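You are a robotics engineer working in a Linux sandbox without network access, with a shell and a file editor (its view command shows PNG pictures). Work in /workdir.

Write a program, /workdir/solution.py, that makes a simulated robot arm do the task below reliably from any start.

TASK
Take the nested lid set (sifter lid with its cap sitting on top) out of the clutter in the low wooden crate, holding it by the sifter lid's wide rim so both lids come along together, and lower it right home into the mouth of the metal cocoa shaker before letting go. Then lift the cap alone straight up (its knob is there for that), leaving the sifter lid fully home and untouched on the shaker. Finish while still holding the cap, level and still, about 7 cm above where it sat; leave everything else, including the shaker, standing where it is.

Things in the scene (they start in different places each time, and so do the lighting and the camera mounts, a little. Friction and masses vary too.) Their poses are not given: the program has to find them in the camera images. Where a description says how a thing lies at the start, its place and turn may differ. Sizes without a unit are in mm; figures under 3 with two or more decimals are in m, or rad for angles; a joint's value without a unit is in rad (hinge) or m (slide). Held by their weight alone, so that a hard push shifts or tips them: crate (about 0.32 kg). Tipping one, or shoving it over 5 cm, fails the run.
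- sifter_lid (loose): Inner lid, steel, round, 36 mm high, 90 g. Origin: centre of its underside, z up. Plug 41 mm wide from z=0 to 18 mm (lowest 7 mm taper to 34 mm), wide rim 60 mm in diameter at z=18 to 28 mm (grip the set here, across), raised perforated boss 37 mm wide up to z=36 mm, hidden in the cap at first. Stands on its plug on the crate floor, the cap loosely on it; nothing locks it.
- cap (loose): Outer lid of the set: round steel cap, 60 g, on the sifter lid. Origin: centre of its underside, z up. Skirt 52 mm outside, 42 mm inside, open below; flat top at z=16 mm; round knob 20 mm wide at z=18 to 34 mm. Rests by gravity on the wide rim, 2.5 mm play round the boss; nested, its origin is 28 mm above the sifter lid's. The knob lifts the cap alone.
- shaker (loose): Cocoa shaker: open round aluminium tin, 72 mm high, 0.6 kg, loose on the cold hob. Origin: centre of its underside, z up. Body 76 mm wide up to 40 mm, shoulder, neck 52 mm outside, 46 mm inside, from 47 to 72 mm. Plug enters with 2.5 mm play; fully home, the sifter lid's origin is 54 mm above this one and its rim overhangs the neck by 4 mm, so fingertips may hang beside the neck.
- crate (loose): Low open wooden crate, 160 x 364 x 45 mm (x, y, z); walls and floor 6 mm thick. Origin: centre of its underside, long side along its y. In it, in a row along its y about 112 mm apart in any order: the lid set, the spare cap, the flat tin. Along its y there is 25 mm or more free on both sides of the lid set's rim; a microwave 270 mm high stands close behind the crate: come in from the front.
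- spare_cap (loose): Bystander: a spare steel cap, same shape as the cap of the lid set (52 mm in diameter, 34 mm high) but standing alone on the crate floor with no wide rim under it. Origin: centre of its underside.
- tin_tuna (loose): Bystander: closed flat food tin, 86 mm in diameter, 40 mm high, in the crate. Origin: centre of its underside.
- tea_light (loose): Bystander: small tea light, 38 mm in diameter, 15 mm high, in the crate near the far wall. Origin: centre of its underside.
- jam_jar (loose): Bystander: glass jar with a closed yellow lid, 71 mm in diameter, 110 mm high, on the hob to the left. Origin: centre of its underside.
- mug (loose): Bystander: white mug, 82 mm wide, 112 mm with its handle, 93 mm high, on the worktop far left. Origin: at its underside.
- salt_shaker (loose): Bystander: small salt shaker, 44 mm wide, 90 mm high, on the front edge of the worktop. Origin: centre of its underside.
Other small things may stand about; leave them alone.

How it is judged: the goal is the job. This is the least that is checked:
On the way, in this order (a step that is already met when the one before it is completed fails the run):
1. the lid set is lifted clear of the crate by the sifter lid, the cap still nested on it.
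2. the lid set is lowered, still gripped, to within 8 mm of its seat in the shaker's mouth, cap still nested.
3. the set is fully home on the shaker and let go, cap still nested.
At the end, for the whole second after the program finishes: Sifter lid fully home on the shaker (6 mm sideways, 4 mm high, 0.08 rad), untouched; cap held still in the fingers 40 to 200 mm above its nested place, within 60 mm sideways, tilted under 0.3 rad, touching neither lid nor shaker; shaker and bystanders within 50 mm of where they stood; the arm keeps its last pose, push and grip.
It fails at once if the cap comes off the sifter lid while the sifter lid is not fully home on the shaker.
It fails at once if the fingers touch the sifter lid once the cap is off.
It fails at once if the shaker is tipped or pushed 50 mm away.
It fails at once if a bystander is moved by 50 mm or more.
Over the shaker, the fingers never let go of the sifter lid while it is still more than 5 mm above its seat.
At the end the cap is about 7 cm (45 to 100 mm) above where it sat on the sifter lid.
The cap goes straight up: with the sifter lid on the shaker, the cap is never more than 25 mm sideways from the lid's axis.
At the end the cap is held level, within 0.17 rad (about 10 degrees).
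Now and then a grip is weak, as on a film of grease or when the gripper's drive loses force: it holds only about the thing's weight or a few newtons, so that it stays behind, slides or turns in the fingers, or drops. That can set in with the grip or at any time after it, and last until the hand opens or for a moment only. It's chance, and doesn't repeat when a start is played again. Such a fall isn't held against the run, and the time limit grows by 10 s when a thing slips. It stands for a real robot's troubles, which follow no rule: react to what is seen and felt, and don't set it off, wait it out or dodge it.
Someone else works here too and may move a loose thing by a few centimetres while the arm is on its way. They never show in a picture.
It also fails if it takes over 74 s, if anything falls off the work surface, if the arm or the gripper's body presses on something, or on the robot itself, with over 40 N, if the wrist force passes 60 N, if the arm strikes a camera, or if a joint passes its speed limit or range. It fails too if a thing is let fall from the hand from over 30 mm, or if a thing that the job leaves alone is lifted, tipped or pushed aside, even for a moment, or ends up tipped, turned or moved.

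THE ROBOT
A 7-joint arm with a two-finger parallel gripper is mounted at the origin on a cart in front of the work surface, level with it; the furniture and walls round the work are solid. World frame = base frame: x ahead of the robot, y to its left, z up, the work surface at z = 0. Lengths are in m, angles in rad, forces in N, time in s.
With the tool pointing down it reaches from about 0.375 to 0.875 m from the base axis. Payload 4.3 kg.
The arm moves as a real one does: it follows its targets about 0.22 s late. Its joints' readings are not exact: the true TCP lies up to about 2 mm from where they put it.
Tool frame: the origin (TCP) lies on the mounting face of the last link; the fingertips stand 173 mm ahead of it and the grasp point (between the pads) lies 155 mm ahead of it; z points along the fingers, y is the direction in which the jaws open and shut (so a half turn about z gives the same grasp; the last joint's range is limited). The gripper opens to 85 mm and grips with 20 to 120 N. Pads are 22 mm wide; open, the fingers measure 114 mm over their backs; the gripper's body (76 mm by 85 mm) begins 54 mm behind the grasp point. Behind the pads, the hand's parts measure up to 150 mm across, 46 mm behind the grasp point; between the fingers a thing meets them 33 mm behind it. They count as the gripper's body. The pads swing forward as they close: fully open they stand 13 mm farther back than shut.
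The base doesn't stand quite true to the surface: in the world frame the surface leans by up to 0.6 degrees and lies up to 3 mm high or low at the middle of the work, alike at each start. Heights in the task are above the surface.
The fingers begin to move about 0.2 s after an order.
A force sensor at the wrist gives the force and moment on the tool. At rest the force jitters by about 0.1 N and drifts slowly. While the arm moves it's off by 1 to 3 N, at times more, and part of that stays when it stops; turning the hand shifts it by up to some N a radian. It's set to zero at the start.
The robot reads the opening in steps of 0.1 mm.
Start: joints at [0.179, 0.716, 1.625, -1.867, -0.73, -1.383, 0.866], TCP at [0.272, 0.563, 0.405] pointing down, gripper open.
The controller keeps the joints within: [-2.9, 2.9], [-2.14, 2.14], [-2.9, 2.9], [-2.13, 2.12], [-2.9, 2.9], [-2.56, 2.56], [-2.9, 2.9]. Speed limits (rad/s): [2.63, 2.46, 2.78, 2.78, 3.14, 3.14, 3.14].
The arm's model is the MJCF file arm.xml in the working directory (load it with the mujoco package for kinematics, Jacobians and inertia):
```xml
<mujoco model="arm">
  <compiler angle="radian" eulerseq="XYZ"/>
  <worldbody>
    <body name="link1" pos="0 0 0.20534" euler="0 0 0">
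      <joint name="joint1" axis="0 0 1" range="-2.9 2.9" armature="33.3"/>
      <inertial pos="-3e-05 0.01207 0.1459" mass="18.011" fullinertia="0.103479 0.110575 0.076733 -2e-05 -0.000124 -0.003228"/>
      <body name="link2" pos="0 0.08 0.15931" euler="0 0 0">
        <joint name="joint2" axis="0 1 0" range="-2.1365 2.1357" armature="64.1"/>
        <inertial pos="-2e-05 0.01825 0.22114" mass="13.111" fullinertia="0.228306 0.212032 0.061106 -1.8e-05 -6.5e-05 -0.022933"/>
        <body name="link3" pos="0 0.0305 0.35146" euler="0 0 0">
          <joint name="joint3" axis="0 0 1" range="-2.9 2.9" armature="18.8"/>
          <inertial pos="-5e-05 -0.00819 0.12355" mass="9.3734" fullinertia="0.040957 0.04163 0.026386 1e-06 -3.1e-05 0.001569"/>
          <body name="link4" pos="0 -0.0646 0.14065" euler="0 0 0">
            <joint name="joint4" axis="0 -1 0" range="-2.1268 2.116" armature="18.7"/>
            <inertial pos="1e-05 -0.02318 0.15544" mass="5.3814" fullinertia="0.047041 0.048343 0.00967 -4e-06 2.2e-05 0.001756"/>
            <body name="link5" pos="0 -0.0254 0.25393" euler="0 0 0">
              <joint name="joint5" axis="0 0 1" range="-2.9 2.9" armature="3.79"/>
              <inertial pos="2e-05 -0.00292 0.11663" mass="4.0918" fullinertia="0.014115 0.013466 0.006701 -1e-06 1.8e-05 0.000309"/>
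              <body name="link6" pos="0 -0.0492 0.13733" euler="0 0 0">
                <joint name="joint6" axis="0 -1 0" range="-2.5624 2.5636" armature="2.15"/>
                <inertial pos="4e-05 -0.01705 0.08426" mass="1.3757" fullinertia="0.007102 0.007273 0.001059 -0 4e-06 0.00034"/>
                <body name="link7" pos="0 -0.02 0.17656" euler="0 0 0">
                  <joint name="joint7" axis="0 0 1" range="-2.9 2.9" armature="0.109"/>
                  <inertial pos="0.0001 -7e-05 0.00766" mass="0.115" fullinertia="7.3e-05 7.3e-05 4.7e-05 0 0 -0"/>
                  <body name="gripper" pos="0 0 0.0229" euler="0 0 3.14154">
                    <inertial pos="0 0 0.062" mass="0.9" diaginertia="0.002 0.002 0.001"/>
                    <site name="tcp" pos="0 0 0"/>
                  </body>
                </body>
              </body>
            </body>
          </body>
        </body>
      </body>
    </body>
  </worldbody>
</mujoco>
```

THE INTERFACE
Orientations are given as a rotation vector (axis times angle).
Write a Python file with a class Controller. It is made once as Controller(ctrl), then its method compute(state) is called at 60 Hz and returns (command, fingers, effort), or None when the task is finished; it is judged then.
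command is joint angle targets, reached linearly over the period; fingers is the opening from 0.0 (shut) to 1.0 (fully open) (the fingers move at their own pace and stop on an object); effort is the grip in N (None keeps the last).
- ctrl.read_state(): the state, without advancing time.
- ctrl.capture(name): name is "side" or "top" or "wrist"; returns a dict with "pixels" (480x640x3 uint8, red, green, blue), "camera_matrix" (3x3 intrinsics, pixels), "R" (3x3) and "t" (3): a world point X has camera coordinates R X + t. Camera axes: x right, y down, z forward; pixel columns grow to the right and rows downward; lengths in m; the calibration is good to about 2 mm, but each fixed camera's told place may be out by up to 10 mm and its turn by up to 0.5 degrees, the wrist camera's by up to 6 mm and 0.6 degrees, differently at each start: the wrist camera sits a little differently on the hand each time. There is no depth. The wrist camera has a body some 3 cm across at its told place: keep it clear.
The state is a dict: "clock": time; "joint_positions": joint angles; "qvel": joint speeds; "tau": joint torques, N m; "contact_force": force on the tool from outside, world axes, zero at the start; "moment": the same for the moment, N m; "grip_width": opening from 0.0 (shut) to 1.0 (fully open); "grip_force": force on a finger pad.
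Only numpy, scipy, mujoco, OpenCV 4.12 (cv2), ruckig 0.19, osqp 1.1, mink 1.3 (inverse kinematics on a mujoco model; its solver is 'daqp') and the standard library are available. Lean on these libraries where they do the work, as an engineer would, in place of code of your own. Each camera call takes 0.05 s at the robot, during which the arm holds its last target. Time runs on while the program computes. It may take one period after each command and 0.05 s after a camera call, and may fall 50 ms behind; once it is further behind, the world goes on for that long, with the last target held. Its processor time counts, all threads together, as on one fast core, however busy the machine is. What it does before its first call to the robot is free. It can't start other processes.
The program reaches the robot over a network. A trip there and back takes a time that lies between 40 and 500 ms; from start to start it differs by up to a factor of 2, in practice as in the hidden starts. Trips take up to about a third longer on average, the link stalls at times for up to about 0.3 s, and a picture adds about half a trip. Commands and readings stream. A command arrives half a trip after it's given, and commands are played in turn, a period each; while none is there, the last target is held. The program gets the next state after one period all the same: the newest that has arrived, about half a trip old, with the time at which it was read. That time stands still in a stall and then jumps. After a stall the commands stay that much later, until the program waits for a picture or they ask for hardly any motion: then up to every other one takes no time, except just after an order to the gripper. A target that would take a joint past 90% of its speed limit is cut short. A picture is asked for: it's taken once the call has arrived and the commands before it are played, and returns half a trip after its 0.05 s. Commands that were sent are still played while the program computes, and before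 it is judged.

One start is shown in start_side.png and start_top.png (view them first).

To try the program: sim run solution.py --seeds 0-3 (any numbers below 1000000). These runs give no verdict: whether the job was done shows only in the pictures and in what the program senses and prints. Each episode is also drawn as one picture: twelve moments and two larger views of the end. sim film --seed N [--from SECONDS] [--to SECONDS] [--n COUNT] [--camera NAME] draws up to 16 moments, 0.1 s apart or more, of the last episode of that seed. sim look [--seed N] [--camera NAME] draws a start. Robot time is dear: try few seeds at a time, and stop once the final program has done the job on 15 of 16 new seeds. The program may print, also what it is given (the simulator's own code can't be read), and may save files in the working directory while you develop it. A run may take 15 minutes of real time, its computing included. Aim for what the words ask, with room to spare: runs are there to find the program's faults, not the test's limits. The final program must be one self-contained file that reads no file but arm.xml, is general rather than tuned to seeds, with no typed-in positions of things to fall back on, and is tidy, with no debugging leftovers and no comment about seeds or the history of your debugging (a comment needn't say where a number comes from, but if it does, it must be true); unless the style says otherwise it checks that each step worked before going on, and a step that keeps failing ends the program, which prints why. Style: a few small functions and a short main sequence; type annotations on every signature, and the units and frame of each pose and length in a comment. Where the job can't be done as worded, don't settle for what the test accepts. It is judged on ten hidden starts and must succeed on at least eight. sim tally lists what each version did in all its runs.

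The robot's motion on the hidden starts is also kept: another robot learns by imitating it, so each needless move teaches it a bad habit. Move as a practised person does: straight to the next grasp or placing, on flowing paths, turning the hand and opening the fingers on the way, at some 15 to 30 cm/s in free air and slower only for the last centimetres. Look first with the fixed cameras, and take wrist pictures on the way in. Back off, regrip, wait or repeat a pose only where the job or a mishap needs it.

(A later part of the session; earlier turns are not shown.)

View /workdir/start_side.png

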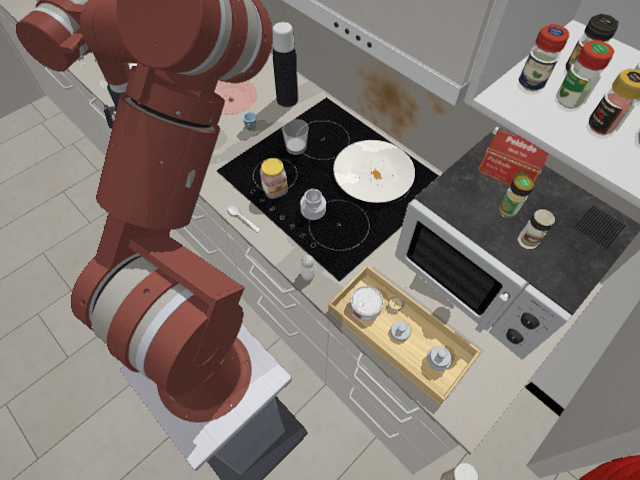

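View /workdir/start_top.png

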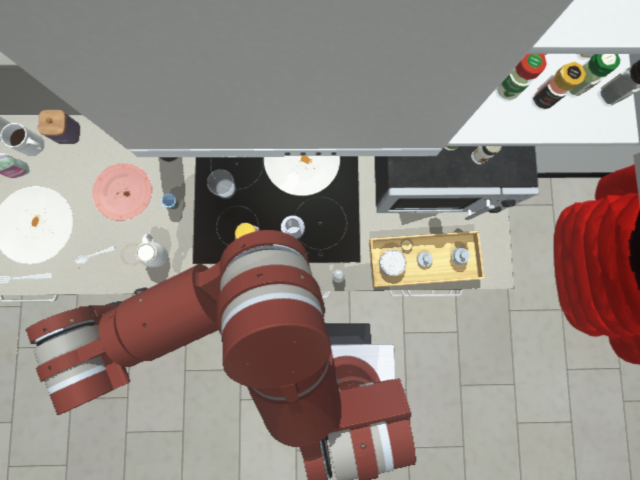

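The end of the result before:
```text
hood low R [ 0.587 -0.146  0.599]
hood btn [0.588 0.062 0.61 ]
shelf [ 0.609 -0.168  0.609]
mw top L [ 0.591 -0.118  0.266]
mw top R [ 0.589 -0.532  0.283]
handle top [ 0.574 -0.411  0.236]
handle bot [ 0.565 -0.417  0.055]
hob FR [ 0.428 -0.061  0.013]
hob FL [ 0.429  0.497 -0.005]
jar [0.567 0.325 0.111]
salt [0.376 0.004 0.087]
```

```bash
cd /workdir; cat > dev/reach.py <<'E'
import numpy as np, mujoco
from scipy.optimize import least_squares
from scipy.spatial.transform import Rotation as Ro
m=mujoco.MjModel.from_xml_path('arm.xml'); d=mujoco.MjData(m)
def fk(q):
    d.qpos[:]=q; mujoco.mj_kinematics(m,d); return d.site_xpos[0].copy(), d.site_xmat[0].reshape(3,3).copy()
def ik(g,yaw,t,q3):
    R=Ro.from_euler('ZYX',[yaw,-t,np.pi]).as_matrix(); p=np.array(g)-R[:,2]*.16
    def f(x):
        P,Q=fk(np.insert(x,2,q3)); return np.r_[P-p,.3*Ro.from_matrix(Q@R.T).as_rotvec()]
    a=np.arctan2(g[1],g[0]); r=least_squares(f,[a-.6*q3,.4,-1.9,-.5*q3,-1,0.]); q=np.insert(r.x,2,q3); fk(q)
    return q,r.cost,d.xpos[4].copy(),d.xpos[6].copy()
np.set_printoptions(precision=2,suppress=True,linewidth=200)
if __name__=='__main__':
 for g in [(.41,-.13,.03),(.47,-.15,.03),(.49,-.48,.03),(.47,0,.077),(.47,.25,.077),(.63,0,.18),(.63,.27,.18)]:
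  for t in (0,.17,.3):
    for q3 in (-1.2,-.6,0,.8):
        q,c,e,w=ik(g,0,t,q3); print(g,t,q,'ok ' if c<1e-8 and abs(q[3])<2.1 else 'BAD',e,w)
E
python dev/reach.py
```

```text
(0.41, -0.13, 0.03) 0 [ 0.36  1.38 -1.2  -1.8   1.45 -1.17 -1.38] ok  [0.41 0.25 0.52] [ 0.43 -0.13  0.39]
(0.41, -0.13, 0.03) 0 [ 0.18  0.91 -0.6  -1.9   0.87 -0.62 -0.99] ok  [0.35 0.12 0.7 ] [ 0.43 -0.12  0.39]
(0.41, -0.13, 0.03) 0 [-0.19  0.64  0.   -2.15  0.   -0.34 -0.19] BAD [ 0.3  -0.01  0.76] [ 0.41 -0.11  0.39]
(0.41, -0.13, 0.03) 0 [-0.88  0.58  0.8  -2.48 -1.09 -0.46  0.87] BAD [ 0.25 -0.2   0.75] [ 0.39 -0.12  0.39]
(0.41, -0.13, 0.03) 0.17 [ 0.33  1.35 -1.2  -1.94  1.67 -1.15 -1.63] ok  [0.41 0.23 0.53] [ 0.37 -0.13  0.39]
(0.41, -0.13, 0.03) 0.17 [ 0.1   0.85 -0.6  -2.02  1.24 -0.52 -1.43] ok  [0.34 0.09 0.72] [ 0.37 -0.13  0.39]
(0.41, -0.13, 0.03) 0.17 [-0.24  0.61  0.   -2.25  0.33 -0.12 -0.56] BAD [ 0.29 -0.02  0.77] [ 0.36 -0.11  0.39]
(0.41, -0.13, 0.03) 0.17 [-1.06  0.62  0.8  -2.64 -1.89 -0.38  1.49] BAD [ 0.22 -0.25  0.74] [ 0.33 -0.13  0.38]
(0.41, -0.13, 0.03) 0.3 [ 0.28  1.35 -1.2  -2.05  1.85 -1.21 -1.85] ok  [0.42 0.21 0.53] [ 0.32 -0.14  0.38]
(0.41, -0.13, 0.03) 0.3 [ 0.    0.83 -0.6  -2.11  1.62 -0.54 -1.91] BAD [0.34 0.06 0.72] [ 0.32 -0.14  0.38]
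(0.41, -0.13, 0.03) 0.3 [-0.27  0.63  0.   -2.47 -0.31  0.26  0.05] BAD [ 0.29 -0.03  0.76] [ 0.3  -0.11  0.37]
(0.41, -0.13, 0.03) 0.3 [-1.05  0.6   0.8  -2.4   1.56  0.3  -2.02] BAD [ 0.21 -0.24  0.74] [ 0.32 -0.14  0.38]
(0.47, -0.15, 0.03) 0 [ 0.31  1.4  -1.2  -1.63  1.41 -1.2  -1.26] ok  [0.42 0.23 0.51] [ 0.49 -0.14  0.39]
(0.47, -0.15, 0.03) 0 [ 0.15  0.96 -0.6  -1.74  0.8  -0.7  -0.89] ok  [0.37 0.11 0.68] [ 0.49 -0.14  0.39]
(0.47, -0.15, 0.03) 0 [-0.21  0.7   0.   -1.98  0.   -0.46 -0.21] ok  [ 0.32 -0.02  0.74] [ 0.47 -0.13  0.39]
(0.47, -0.15, 0.03) 0 [-0.85  0.64  0.8  -2.3  -0.93 -0.56  0.69] BAD [ 0.27 -0.21  0.73] [ 0.46 -0.13  0.39]
(0.47, -0.15, 0.03) 0.17 [ 0.3   1.36 -1.2  -1.78  1.61 -1.15 -1.49] ok  [0.42 0.22 0.53] [ 0.43 -0.15  0.39]
(0.47, -0.15, 0.03) 0.17 [ 0.1   0.91 -0.6  -1.86  1.1  -0.57 -1.24] ok  [0.36 0.09 0.7 ] [ 0.43 -0.14  0.39]
(0.47, -0.15, 0.03) 0.17 [-0.24  0.66  0.   -2.11  0.19 -0.21 -0.43] BAD [ 0.3  -0.03  0.75] [ 0.42 -0.13  0.39]
(0.47, -0.15, 0.03) 0.17 [-0.99  0.64  0.8  -2.48 -1.56 -0.39  1.19] BAD [ 0.24 -0.24  0.73] [ 0.39 -0.14  0.38]
(0.47, -0.15, 0.03) 0.3 [ 0.27  1.36 -1.2  -1.89  1.8  -1.17 -1.69] ok  [0.43 0.21 0.53] [ 0.38 -0.15  0.38]
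(0.47, -0.15, 0.03) 0.3 [ 0.03  0.88 -0.6  -1.96  1.44 -0.54 -1.64] ok  [0.35 0.07 0.71] [ 0.38 -0.15  0.38]
(0.47, -0.15, 0.03) 0.3 [-0.32  0.65  0.   -2.12  0.83 -0.13 -1.13] BAD [ 0.3  -0.05  0.76] [ 0.38 -0.14  0.38]
(0.47, -0.15, 0.03) 0.3 [-1.12  0.7   0.8  -2.56 -2.17 -0.41  1.64] BAD [ 0.21 -0.29  0.71] [ 0.34 -0.15  0.37]
(0.49, -0.48, 0.03) 0 [-0.36  1.48 -1.2  -1.05  1.3  -1.3  -1.36] ok  [ 0.48 -0.09  0.47] [ 0.51 -0.48  0.39]
(0.49, -0.48, 0.03) 0 [-0.45  1.17 -0.6  -1.16  0.67 -1.   -1.11] ok  [ 0.42 -0.14  0.59] [ 0.51 -0.47  0.39]
(0.49, -0.48, 0.03) 0 [-0.7   0.94  0.   -1.38  0.   -0.82 -0.7 ] ok  [ 0.33 -0.22  0.66] [ 0.5  -0.46  0.39]
(0.49, -0.48, 0.03) 0 [-1.22  0.88  0.8  -1.69 -0.77 -0.91 -0.1 ] ok  [ 0.2  -0.36  0.64] [ 0.49 -0.46  0.39]
(0.49, -0.48, 0.03) 0.17 [-0.38  1.45 -1.2  -1.19  1.49 -1.27 -1.56] ok  [ 0.48 -0.1   0.48] [ 0.45 -0.48  0.39]
(0.49, -0.48, 0.03) 0.17 [-0.49  1.12 -0.6  -1.28  0.88 -0.9  -1.35] ok  [ 0.4  -0.15  0.61] [ 0.45 -0.48  0.39]
(0.49, -0.48, 0.03) 0.17 [-0.77  0.89  0.   -1.49  0.2  -0.65 -0.92] ok  [ 0.31 -0.23  0.68] [ 0.44 -0.47  0.39]
(0.49, -0.48, 0.03) 0.17 [-1.31  0.83  0.8  -1.83 -0.77 -0.66 -0.12] ok  [ 0.16 -0.37  0.66] [ 0.43 -0.46  0.38]
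(0.49, -0.48, 0.03) 0.3 [-0.41  1.44 -1.2  -1.28  1.64 -1.29 -1.71] ok  [ 0.47 -0.11  0.49] [ 0.4  -0.48  0.38]
(0.49, -0.48, 0.03) 0.3 [-0.54  1.09 -0.6  -1.36  1.08 -0.86 -1.57] ok  [ 0.39 -0.17  0.62] [ 0.4  -0.48  0.38]
(0.49, -0.48, 0.03) 0.3 [-0.83  0.86  0.   -1.55  0.42 -0.56 -1.17] ok  [ 0.29 -0.24  0.68] [ 0.4  -0.47  0.38]
(0.49, -0.48, 0.03) 0.3 [-1.39  0.81  0.8  -1.93 -0.78 -0.48 -0.14] ok  [ 0.14 -0.37  0.67] [ 0.39 -0.46  0.37]
(0.47, 0, 0.077) 0 [ 0.65  1.28 -1.2  -1.69  1.31 -1.18 -0.93] ok  [0.31 0.34 0.56] [0.49 0.01 0.44]
(0.47, 0, 0.077) 0 [ 0.48  0.84 -0.6  -1.8   0.69 -0.72 -0.51] ok  [0.28 0.21 0.72] [0.48 0.02 0.44]
(0.47, 0, 0.077) 0 [ 0.1   0.58  0.   -2.03 -0.   -0.52  0.1 ] ok  [0.27 0.07 0.78] [0.47 0.02 0.44]
(0.47, 0, 0.077) 0 [-0.53  0.5   0.8  -2.32 -0.69 -0.57  0.82] BAD [ 0.27 -0.08  0.78] [0.46 0.01 0.44]
(0.47, 0, 0.077) 0.17 [ 0.68  1.24 -1.2  -1.84  1.49 -1.06 -1.11] ok  [0.29 0.35 0.58] [0.43 0.01 0.43]
(0.47, 0, 0.077) 0.17 [ 0.49  0.78 -0.6  -1.94  0.9  -0.51 -0.72] ok  [0.25 0.2  0.74] [0.42 0.02 0.43]
(0.47, 0, 0.077) 0.17 [ 0.12  0.53  0.   -2.21 -0.09 -0.23  0.2 ] BAD [0.24 0.07 0.79] [0.41 0.02 0.43]
(0.47, 0, 0.077) 0.17 [-0.61  0.46  0.8  -2.54 -1.31 -0.35  1.37] BAD [ 0.25 -0.1   0.79] [0.39 0.   0.43]
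(0.47, 0, 0.077) 0.3 [ 0.7   1.22 -1.2  -1.96  1.68 -1.01 -1.3 ] ok  [0.28 0.35 0.59] [0.38 0.01 0.43]
(0.47, 0, 0.077) 0.3 [ 0.47  0.74 -0.6  -2.03  1.23 -0.4  -1.07] ok  [0.25 0.19 0.75] [0.38 0.01 0.43]
(0.47, 0, 0.077) 0.3 [ 0.11  0.51  0.   -2.33 -0.06 -0.01  0.16] BAD [0.24 0.07 0.79] [0.36 0.01 0.42]
(0.47, 0, 0.077) 0.3 [-0.73  0.5   0.8  -2.64 -2.05 -0.38  1.97] BAD [ 0.25 -0.14  0.77] [ 0.35 -0.01  0.41]
(0.47, 0.25, 0.077) 0 [ 1.08  1.32 -1.2  -1.52  1.28 -1.23 -0.34] ok  [0.14 0.45 0.55] [0.48 0.27 0.44]
(0.47, 0.25, 0.077) 0 [ 0.93  0.91 -0.6  -1.64  0.66 -0.81  0.04] ok  [0.17 0.33 0.7 ] [0.47 0.27 0.44]
(0.47, 0.25, 0.077) 0 [ 0.58  0.66  0.   -1.86 -0.   -0.62  0.58] ok  [0.23 0.2  0.75] [0.46 0.27 0.44]
(0.47, 0.25, 0.077) 0 [-0.03  0.58  0.8  -2.15 -0.68 -0.68  1.24] BAD [0.31 0.06 0.75] [0.45 0.26 0.44]
(0.47, 0.25, 0.077) 0.17 [ 1.18  1.29 -1.2  -1.66  1.38 -1.03 -0.4 ] ok  [0.09 0.46 0.56] [0.42 0.27 0.43]
(0.47, 0.25, 0.077) 0.17 [ 1.02  0.86 -0.6  -1.78  0.69 -0.56  0.05] ok  [0.13 0.33 0.71] [0.41 0.27 0.43]
(0.47, 0.25, 0.077) 0.17 [ 0.64  0.6   0.   -2.06 -0.3  -0.36  0.92] ok  [0.2  0.2  0.77] [0.39 0.26 0.43]
(0.47, 0.25, 0.077) 0.17 [-0.02  0.54  0.8  -2.34 -1.12 -0.54  1.69] BAD [0.29 0.06 0.76] [0.39 0.25 0.43]
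(0.47, 0.25, 0.077) 0.3 [ 1.26  1.28 -1.2  -1.76  1.49 -0.89 -0.47] ok  [0.06 0.46 0.56] [0.37 0.27 0.42]
(0.47, 0.25, 0.077) 0.3 [ 1.09  0.85 -0.6  -1.88  0.74 -0.36  0.04] ok  [0.11 0.33 0.72] [0.36 0.27 0.42]
(0.47, 0.25, 0.077) 0.3 [ 0.58  0.58  0.   -2.29 -1.41 -0.16  1.97] BAD [0.2  0.19 0.78] [0.35 0.24 0.41]
(0.47, 0.25, 0.077) 0.3 [-0.03  0.55  0.8  -2.46 -1.56 -0.56  2.12] BAD [0.3  0.06 0.76] [0.35 0.24 0.42]
(0.63, 0, 0.18) 0 [ 0.48  1.22 -1.2  -1.18  1.1  -1.39 -0.59] ok  [0.35 0.28 0.59] [0.64 0.02 0.54]
(0.63, 0, 0.18) 0 [ 0.38  0.89 -0.6  -1.3   0.51 -1.11 -0.28] ok  [0.31 0.19 0.7 ] [0.64 0.02 0.54]
(0.63, 0, 0.18) 0 [ 0.08  0.66  0.   -1.49 -0.   -0.99  0.08] ok  [0.3  0.07 0.75] [0.63 0.02 0.54]
(0.63, 0, 0.18) 0 [-0.47  0.57  0.8  -1.76 -0.47 -1.02  0.51] ok  [ 0.3  -0.08  0.76] [0.62 0.02 0.54]
(0.63, 0, 0.18) 0.17 [ 0.56  1.16 -1.2  -1.36  1.19 -1.19 -0.7 ] ok  [0.32 0.3  0.61] [0.58 0.02 0.54]
(0.63, 0, 0.18) 0.17 [ 0.42  0.8  -0.6  -1.48  0.56 -0.85 -0.34] ok  [0.27 0.19 0.73] [0.58 0.02 0.54]
(0.63, 0, 0.18) 0.17 [ 0.09  0.56  0.   -1.69 -0.02 -0.72  0.1 ] ok  [0.26 0.07 0.78] [0.57 0.02 0.53]
(0.63, 0, 0.18) 0.17 [-0.51  0.47  0.8  -1.96 -0.55 -0.74  0.61] ok  [ 0.26 -0.07  0.78] [0.56 0.02 0.53]
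(0.63, 0, 0.18) 0.3 [ 0.6   1.13 -1.2  -1.49  1.3  -1.06 -0.82] ok  [0.29 0.31 0.63] [0.54 0.01 0.53]
(0.63, 0, 0.18) 0.3 [ 0.45  0.74 -0.6  -1.61  0.64 -0.66 -0.42] ok  [0.25 0.19 0.75] [0.53 0.02 0.53]
(0.63, 0, 0.18) 0.3 [ 0.09  0.51  0.   -1.84 -0.06 -0.5   0.14] ok  [0.23 0.07 0.79] [0.52 0.02 0.52]
(0.63, 0, 0.18) 0.3 [-0.54  0.41  0.8  -2.13 -0.73 -0.53  0.78] BAD [ 0.24 -0.07  0.8 ] [0.51 0.01 0.52]
(0.63, 0.27, 0.18) 0 [ 0.81  1.27 -1.2  -0.99  1.12 -1.44 -0.1 ] ok  [0.25 0.39 0.57] [0.63 0.29 0.54]
(0.63, 0.27, 0.18) 0 [ 0.73  0.98 -0.6  -1.11  0.53 -1.2   0.16] ok  [0.25 0.3  0.67] [0.63 0.29 0.54]
(0.63, 0.27, 0.18) 0 [ 0.48  0.76  0.   -1.3  -0.   -1.08  0.48] ok  [0.28 0.2  0.72] [0.62 0.29 0.54]
(0.63, 0.27, 0.18) 0 [-0.03  0.67  0.8  -1.58 -0.52 -1.12  0.9 ] ok  [0.34 0.06 0.72] [0.61 0.28 0.54]
(0.63, 0.27, 0.18) 0.17 [ 0.93  1.23 -1.2  -1.18  1.13 -1.21 -0.15] ok  [0.2  0.41 0.59] [0.57 0.29 0.53]
(0.63, 0.27, 0.18) 0.17 [ 0.82  0.9  -0.6  -1.31  0.49 -0.93  0.18] ok  [0.2 0.3 0.7] [0.57 0.29 0.53]
(0.63, 0.27, 0.18) 0.17 [ 0.52  0.66  0.   -1.52 -0.12 -0.81  0.59] ok  [0.24 0.19 0.75] [0.56 0.29 0.53]
(0.63, 0.27, 0.18) 0.17 [-0.04  0.58  0.8  -1.79 -0.67 -0.89  1.07] ok  [0.31 0.05 0.75] [0.55 0.28 0.53]
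(0.63, 0.27, 0.18) 0.3 [ 1.01  1.2  -1.2  -1.31  1.17 -1.04 -0.2 ] ok  [0.16 0.42 0.6 ] [0.53 0.29 0.52]
(0.63, 0.27, 0.18) 0.3 [ 0.89  0.85 -0.6  -1.45  0.45 -0.71  0.21] ok  [0.17 0.3  0.72] [0.52 0.29 0.52]
(0.63, 0.27, 0.18) 0.3 [ 0.55  0.61  0.   -1.68 -0.28 -0.61  0.76] ok  [0.22 0.19 0.77] [0.51 0.28 0.52]
(0.63, 0.27, 0.18) 0.3 [-0.04  0.53  0.8  -1.96 -0.88 -0.74  1.29] ok  [0.29 0.05 0.77] [0.51 0.28 0.52]
```

```bash
cd /workdir; cat > dev/coarse.py <<'E'
import numpy as np, cv2, pickle, glob, time
Array=np.ndarray
WORK_AREA=np.array([[0.30,-0.65],[0.78,0.45]])
LID=((.017,0),(.0205,.007),(.0205,.018),(.030,.018),(.030,.028),(.026,.028),(.026,.044),(.010,.044),(.010,.062))
CAP=((.026,0),(.026,.016),(.010,.016),(.010,.034))
TIN=((.043,0),(.043,.04))
SHAKER=((.038,0),(.038,.04),(.026,.047),(.026,.072))
def project(c,P):
    u=(P@c['R'].T+c['t'])@c['camera_matrix'].T; return u[...,:2]/u[...,2:]
def plan(c,z,step=.002):
    lo,hi=WORK_AREA
    H=c['camera_matrix']@np.c_[c['R'][:,0]*step,c['R'][:,1]*step,c['R']@[*lo,z]+c['t']]
    return cv2.warpPerspective(c['pixels'],H,tuple(((hi-lo)/step).astype(int)),flags=cv2.INTER_LINEAR|cv2.WARP_INVERSE_MAP)
def silhouette(c,prof,xy,z,step=.002,n=81):
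    eye=-c['R'].T@c['t']; k=np.zeros((n,n),'u1'); a=np.linspace(0,2*np.pi,40); rings=[]
    for r,h in prof:
        s=(eye[2]-z)/(eye[2]-z-h); p=eye[:2]+(xy+r*np.c_[np.cos(a),np.sin(a)]-eye[:2])*s
        rings.append(np.round(((p-xy)/step+n//2)*16).astype('i4'))
    for a,b in zip(rings,rings[1:]): cv2.fillConvexPoly(k,cv2.convexHull(np.r_[a,b]),1,shift=4)
    return k
def match(c,mask,prof,xy,z):
    k=silhouette(c,prof,xy,z); band=cv2.dilate(k,np.ones((7,7)))-k
    return cv2.filter2D(mask.astype('f4'),-1,(k/k.sum()-band/band.sum()).astype('f4'))
def peaks(s,n=3):
    s=s.copy(); out=[]
    for _ in range(n):
        _,v,_,p=cv2.minMaxLoc(s); out.append((round(v,2),(WORK_AREA[0]+np.array(p)*.002).round(3).tolist())); cv2.circle(s,p,22,-1,-1)
    return out
def crate(c):
    hsv=cv2.cvtColor(plan(c,.045),cv2.COLOR_RGB2HSV)
    wood=cv2.inRange(hsv,(8,65,50),(32,255,255))
    cs,_=cv2.findContours(cv2.morphologyEx(wood,cv2.MORPH_OPEN,np.ones((2,2))),cv2.RETR_EXTERNAL,cv2.CHAIN_APPROX_SIMPLE)
    return cv2.minAreaRect(max(cs,key=cv2.contourArea)),wood
if __name__=='__main__':
  rows=[]
  for f in sorted(glob.glob('data/grab_*')):
    d=pickle.load(open(f,'rb')); t=time.time()
    r,w=crate(d['top']); r2,w2=crate(d['side']); print(np.round(np.hstack(r),1),np.round(np.hstack(r2),1))
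    c=d['side']; ctr=WORK_AREA[0]+np.array(r2[0])*.002
    hsv=cv2.cvtColor(plan(c,.006),cv2.COLOR_RGB2HSV); grey=(hsv[...,1]<55)
    for p in (LID,CAP,TIN): print('   ',peaks(match(c,grey,p,ctr,.006)))
    metal=grey&(hsv[...,2]>85)
    print('  shaker',peaks(match(c,metal,SHAKER,np.array([.54,.12]),.006)),time.time()-t)
    rows.append(np.vstack([w,grey*255,metal*255]).astype('u1'))
  cv2.imwrite('pics/a.png',np.hstack(rows))
E
python dev/coarse.py
```

View /workdir/pics/a.png

```text
[ 83.4 170.1  80.6 186.4   5. ] [ 81.1 171.7  88.6 181.2   4.9]
    [(0.91, [0.458, -0.31]), (0.65, [0.464, -0.426]), (0.39, [0.462, -0.18])]
    [(0.86, [0.472, -0.42]), (0.64, [0.466, -0.308]), (0.34, [0.472, -0.174])]
    [(0.89, [0.458, -0.198]), (0.41, [0.472, -0.296]), (0.29, [0.458, -0.442])]
  shaker [(0.94, [0.532, 0.156]), (0.64, [0.456, -0.206]), (0.49, [0.694, 0.404])] 0.14393186569213867
[ 75.7 205.4 184.7  82.6  82.9] [ 75.2 194.4 183.   87.6  82.9]
    [(0.88, [0.448, -0.264]), (0.64, [0.424, -0.38]), (0.4, [0.454, -0.176])]
    [(0.84, [0.434, -0.372]), (0.72, [0.456, -0.264]), (0.41, [0.46, -0.176])]
    [(0.9, [0.466, -0.156]), (0.41, [0.468, -0.256]), (0.32, [0.426, -0.27])]
  shaker [(0.9, [0.608, 0.016]), (0.7, [0.462, -0.164]), (0.57, [0.686, 0.4])] 0.12082290649414062
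[ 66.3 192.  186.7  82.2  85.4] [ 64.3 196.1 182.3  87.5  85.6]
    [(0.91, [0.436, -0.142]), (0.66, [0.408, -0.376]), (0.39, [0.444, -0.268])]
    [(0.87, [0.42, -0.37]), (0.64, [0.442, -0.142]), (0.34, [0.5, 0.356])]
    [(0.89, [0.432, -0.256]), (0.41, [0.428, -0.156]), (0.3, [0.4, -0.39])]
  shaker [(0.92, [0.504, 0.098]), (0.65, [0.428, -0.262]), (0.57, [0.698, 0.43])] 0.11914205551147461
[ 76.7 167.4 186.4  80.9  88.8] [ 66.6 167.9 180.1  86.7  89.4]
    [(0.9, [0.436, -0.436]), (0.67, [0.426, -0.204]), (0.37, [0.456, -0.322])]
    [(0.88, [0.436, -0.198]), (0.68, [0.446, -0.434]), (0.37, [0.422, -0.3])]
    [(0.91, [0.44, -0.31]), (0.41, [0.428, -0.45]), (0.32, [0.462, -0.422])]
  shaker [(0.91, [0.58, 0.214]), (0.59, [0.432, -0.318]), (0.5, [0.678, 0.408])] 0.11915731430053711
[ 62.8 147.3 184.7  80.   85.2] [ 62.4 142.  180.3  86.9  86. ]
    [(0.9, [0.442, -0.254]), (0.65, [0.42, -0.376]), (0.38, [0.432, -0.492])]
    [(0.86, [0.428, -0.37]), (0.67, [0.446, -0.254]), (0.35, [0.42, -0.456])]
    [(0.91, [0.418, -0.478]), (0.41, [0.426, -0.262]), (0.35, [0.49, 0.446])]
  shaker [(0.81, [0.484, 0.262]), (0.61, [0.418, -0.492]), (0.52, [0.68, 0.408])] 0.14644360542297363
[ 81.  154.5 185.   80.   90. ] [ 80.3 152.2  87.8 182.    0.4]
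    [(0.91, [0.456, -0.348]), (0.66, [0.442, -0.232]), (0.39, [0.478, -0.47])]
    [(0.87, [0.454, -0.228]), (0.68, [0.462, -0.348]), (0.43, [0.522, 0.38])]
    [(0.92, [0.462, -0.456]), (0.41, [0.472, -0.336]), (0.31, [0.536, 0.07])]
  shaker [(0.93, [0.534, 0.048]), (0.62, [0.686, 0.422]), (0.61, [0.466, -0.468])] 0.1584608554840088
```

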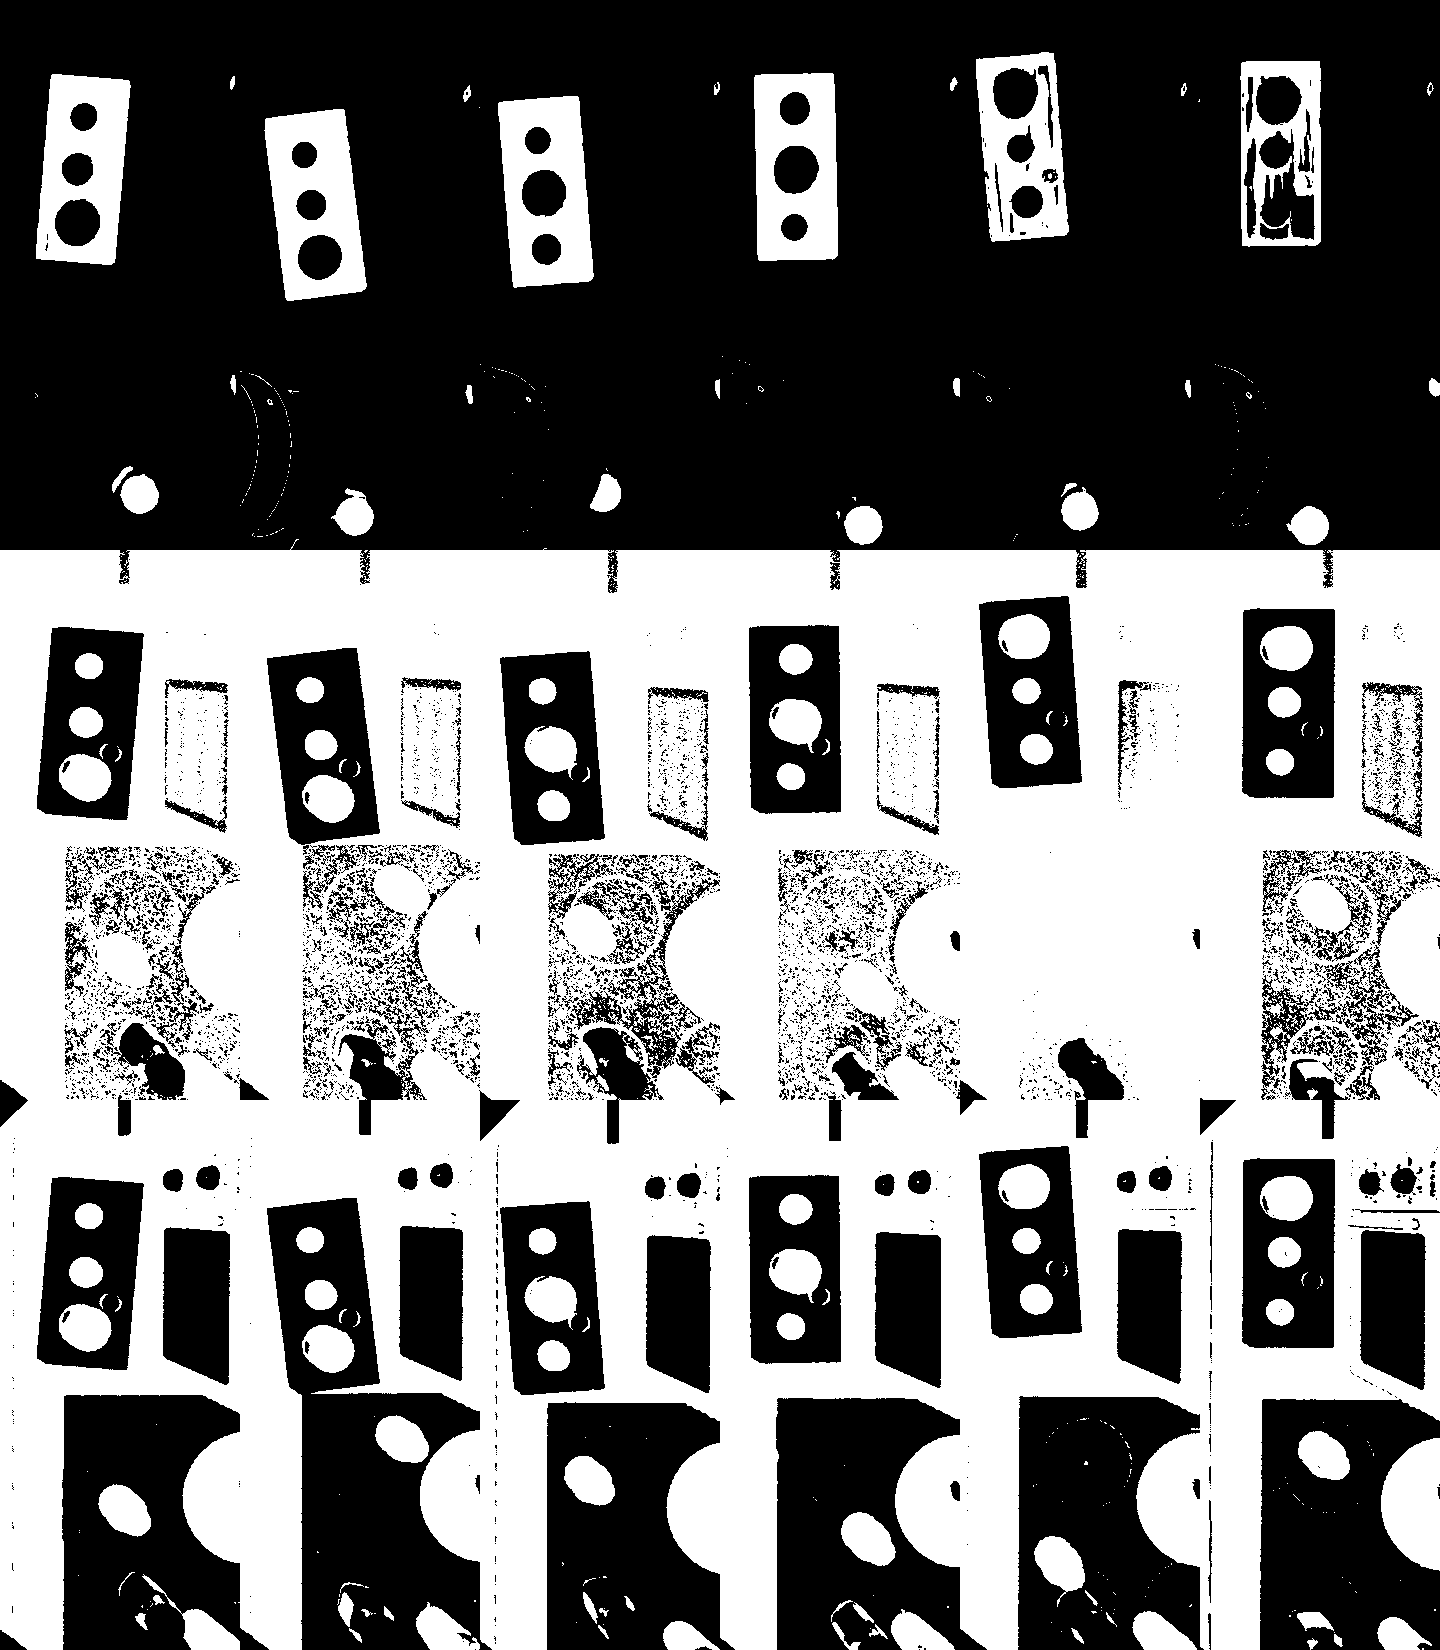

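```bash
cd /workdir; cat > dev/motion.py <<'E'
import numpy as np, mujoco, mink, ruckig
from scipy.interpolate import BSpline
from scipy.spatial.transform import Rotation
DT=1/60; GRASP=.155; LEAN=.3; ELBOW=-1.0
def rot(pose): return Rotation.from_euler('ZYX',[pose[3],-pose[4],np.pi]).as_matrix()
class Arm:
    def __init__(s):
        s.model=mujoco.MjModel.from_xml_path('arm.xml'); s.cfg=mink.Configuration(s.model); s.probe=mink.Configuration(s.model)
        s.tool=mink.FrameTask('tcp','site',1.,.5); s.post=mink.PostureTask(s.model,cost=[0,0,.05,0,0,0,0]); s.lim=[mink.ConfigurationLimit(s.model,min_distance_from_limits=.03)]
        s.open=1.;s.eff=None
    def frame(s,q):
        s.probe.update(q); return s.probe.get_transform_frame_to_world('tcp','site').as_matrix()
    def start(s,q):
        s.cfg.update(q); T=s.frame(q); s.pose=np.r_[T[:3,3]+GRASP*T[:3,2],np.arctan2(T[1,0],T[0,0]),0,q[2]]
    def cmd(s,pose):
        R=rot(pose); s.tool.set_target(mink.SE3.from_rotation_and_translation(mink.SO3.from_matrix(R),pose[:3]-GRASP*R[:,2]))
        s.post.set_target(np.full(7,pose[5]))
        for _ in range(2): s.cfg.integrate_inplace(mink.solve_ik(s.cfg,[s.tool,s.post],DT,'daqp',1e-7,limits=s.lim),DT)
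        s.pose=pose; return s.cfg.q,s.open,s.eff
    def move(s,pts,speed=.28,acc=.7):
        P=np.array([s.pose,*pts]); k=min(3,len(P)-1)
        path=BSpline(np.r_[[0]*k,np.linspace(0,1,len(P)-k+1),[1]*k],P,k); u=np.linspace(0,1,400)
        L=np.r_[0,np.cumsum(np.linalg.norm(np.diff(path(u),axis=0)*[1,1,1,.15,.15,.15],axis=1))]
        i=ruckig.InputParameter(1); i.target_position=[L[-1]]; i.max_velocity=[speed]; i.max_acceleration=[acc]; i.max_jerk=[4.]
        tr=ruckig.Trajectory(1); ruckig.Ruckig(1).calculate(i,tr)
        for t in np.arange(DT,tr.duration+DT,DT): yield s.cmd(path(np.interp(tr.at_time(t)[0][0],L,u)))
    def hold(s,t):
        for _ in range(round(t/DT)): yield s.cfg.q,s.open,s.eff
def P(x,y,z,yaw=0.): return np.array([x,y,z,yaw,LEAN,ELBOW])
def way(a,lid,yaw):
    h=P(*lid,.125,yaw); m=a.pose.copy(); 
    return [np.array([.47,.45,.24,.6,.05,.6]),np.array([.55,.12,.22,.1,.25,-.9]),P(lid[0]-.0,lid[1]+.02,.2,yaw),h]
if __name__=='__main__':
    import time
    np.set_printoptions(precision=2,suppress=True,linewidth=200)
    for lid in [(.41,-.13),(.49,-.48)]:
        a=Arm(); a.start(np.array([0.179, 0.716, 1.625, -1.867, -0.73, -1.383, 0.866])); Q=[]; t=time.time()
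        for i,c in enumerate(a.move(way(a,lid,0),.34)):
            Q.append(c[0])
            if i%20==0: T=a.frame(c[0]); print(c[0],a.pose[:3],'err',np.linalg.norm(T[:3,3]+GRASP*T[:3,2]-a.pose[:3]).round(4),'wrist',a.probe.data.xpos[6],'elbow',a.probe.data.xpos[4])
        print(len(Q)/60,abs(np.diff(Q,axis=0)).max(0)*60,(time.time()-t)/len(Q))
E
python dev/motion.py
```

```text
[ 0.18  0.72  1.62 -1.87 -0.73 -1.38  0.87] [0.27 0.56 0.25] err 0.0 wrist [0.25 0.55 0.6 ] elbow [0.35 0.18 0.69]
[ 0.18  0.65  1.54 -1.86 -0.68 -1.31  0.83] [0.29 0.55 0.25] err 0.0 wrist [0.27 0.54 0.6 ] elbow [0.33 0.17 0.72]
[ 0.23  0.49  1.19 -1.84 -0.52 -1.13  0.69] [0.35 0.51 0.25] err 0.0 wrist [0.32 0.5  0.6 ] elbow [0.26 0.15 0.77]
[ 0.36  0.42  0.76 -1.81 -0.36 -0.99  0.55] [0.41 0.45 0.24] err 0.0 wrist [0.38 0.44 0.59] elbow [0.2  0.14 0.8 ]
[ 0.53  0.41  0.34 -1.78 -0.21 -0.89  0.42] [0.46 0.37 0.24] err 0.0 wrist [0.41 0.36 0.59] elbow [0.16 0.15 0.81]
[ 0.68  0.44 -0.07 -1.78 -0.01 -0.78  0.25] [0.49 0.28 0.23] err 0.0 wrist [0.43 0.28 0.58] elbow [0.13 0.16 0.81]
[ 0.79  0.49 -0.42 -1.81  0.25 -0.7   0.01] [0.5  0.19 0.22] err 0.0 wrist [0.43 0.19 0.57] elbow [0.11 0.18 0.81]
[ 0.8   0.56 -0.71 -1.87  0.56 -0.66 -0.35] [0.49 0.08 0.22] err 0.0 wrist [0.41 0.09 0.56] elbow [0.11 0.2  0.8 ]
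[ 0.67  0.63 -0.9  -1.94  0.89 -0.67 -0.8 ] [ 0.45 -0.02  0.2 ] err 0.0 wrist [ 0.37 -0.01  0.55] elbow [0.15 0.21 0.79]
[ 0.41  0.75 -0.99 -2.01  1.24 -0.76 -1.34] [ 0.42 -0.11  0.16] err 0.0 wrist [ 0.33 -0.1   0.51] elbow [0.24 0.19 0.76]
[ 0.3   0.87 -1.   -2.03  1.41 -0.82 -1.57] [ 0.41 -0.13  0.13] err 0.0 wrist [ 0.32 -0.13  0.47] elbow [0.3  0.17 0.73]
3.466666666666667 [0.88 0.52 1.28 0.22 1.08 0.59 1.72] 0.0007651883822221023
[ 0.18  0.72  1.62 -1.87 -0.73 -1.38  0.87] [0.27 0.56 0.25] err 0.0 wrist [0.25 0.55 0.6 ] elbow [0.35 0.18 0.69]
[ 0.18  0.65  1.54 -1.86 -0.68 -1.31  0.83] [0.29 0.55 0.25] err 0.0 wrist [0.27 0.54 0.6 ] elbow [0.33 0.17 0.72]
[ 0.23  0.49  1.19 -1.85 -0.52 -1.13  0.69] [0.35 0.51 0.25] err 0.0 wrist [0.32 0.5  0.6 ] elbow [0.26 0.15 0.77]
[ 0.35  0.42  0.77 -1.82 -0.37 -0.99  0.55] [0.41 0.45 0.24] err 0.0 wrist [0.38 0.44 0.59] elbow [0.2  0.14 0.8 ]
[ 0.5   0.4   0.36 -1.8  -0.21 -0.89  0.41] [0.46 0.37 0.24] err 0.0 wrist [0.41 0.36 0.59] elbow [0.16 0.15 0.81]
[ 0.62  0.42  0.   -1.8  -0.04 -0.79  0.24] [0.49 0.28 0.23] err 0.0 wrist [0.44 0.27 0.58] elbow [0.14 0.15 0.81]
[ 0.66  0.45 -0.3  -1.82  0.17 -0.72 -0.01] [0.51 0.17 0.23] err 0.0 wrist [0.44 0.18 0.57] elbow [0.13 0.16 0.82]
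[ 0.61  0.51 -0.53 -1.82  0.41 -0.7  -0.34] [0.51 0.07 0.22] err 0.0 wrist [0.45 0.07 0.57] elbow [0.14 0.17 0.81]
[ 0.46  0.59 -0.7  -1.79  0.66 -0.74 -0.71] [ 0.52 -0.04  0.22] err 0.0 wrist [ 0.44 -0.04  0.56] elbow [0.19 0.16 0.8 ]
[ 0.24  0.71 -0.82 -1.72  0.87 -0.85 -1.06] [ 0.51 -0.15  0.21] err 0.0 wrist [ 0.44 -0.15  0.56] elbow [0.26 0.13 0.77]
[ 0.01  0.84 -0.91 -1.6   1.04 -0.98 -1.32] [ 0.51 -0.27  0.2 ] err 0.0 wrist [ 0.43 -0.26  0.55] elbow [0.33 0.07 0.73]
[-0.22  0.99 -0.97 -1.44  1.17 -1.11 -1.48] [ 0.5  -0.38  0.18] err 0.0 wrist [ 0.42 -0.38  0.53] elbow [ 0.39 -0.01  0.68]
[-0.39  1.13 -1.   -1.29  1.27 -1.19 -1.56] [ 0.49 -0.46  0.15] err 0.0 wrist [ 0.41 -0.46  0.49] elbow [ 0.42 -0.09  0.63]
[-0.42  1.17 -1.   -1.27  1.3  -1.19 -1.58] [ 0.49 -0.48  0.13] err 0.0 wrist [ 0.4  -0.48  0.47] elbow [ 0.43 -0.11  0.61]
4.383333333333334 [0.71 0.52 1.26 0.53 0.76 0.59 1.14] 0.0006971894108297254
```

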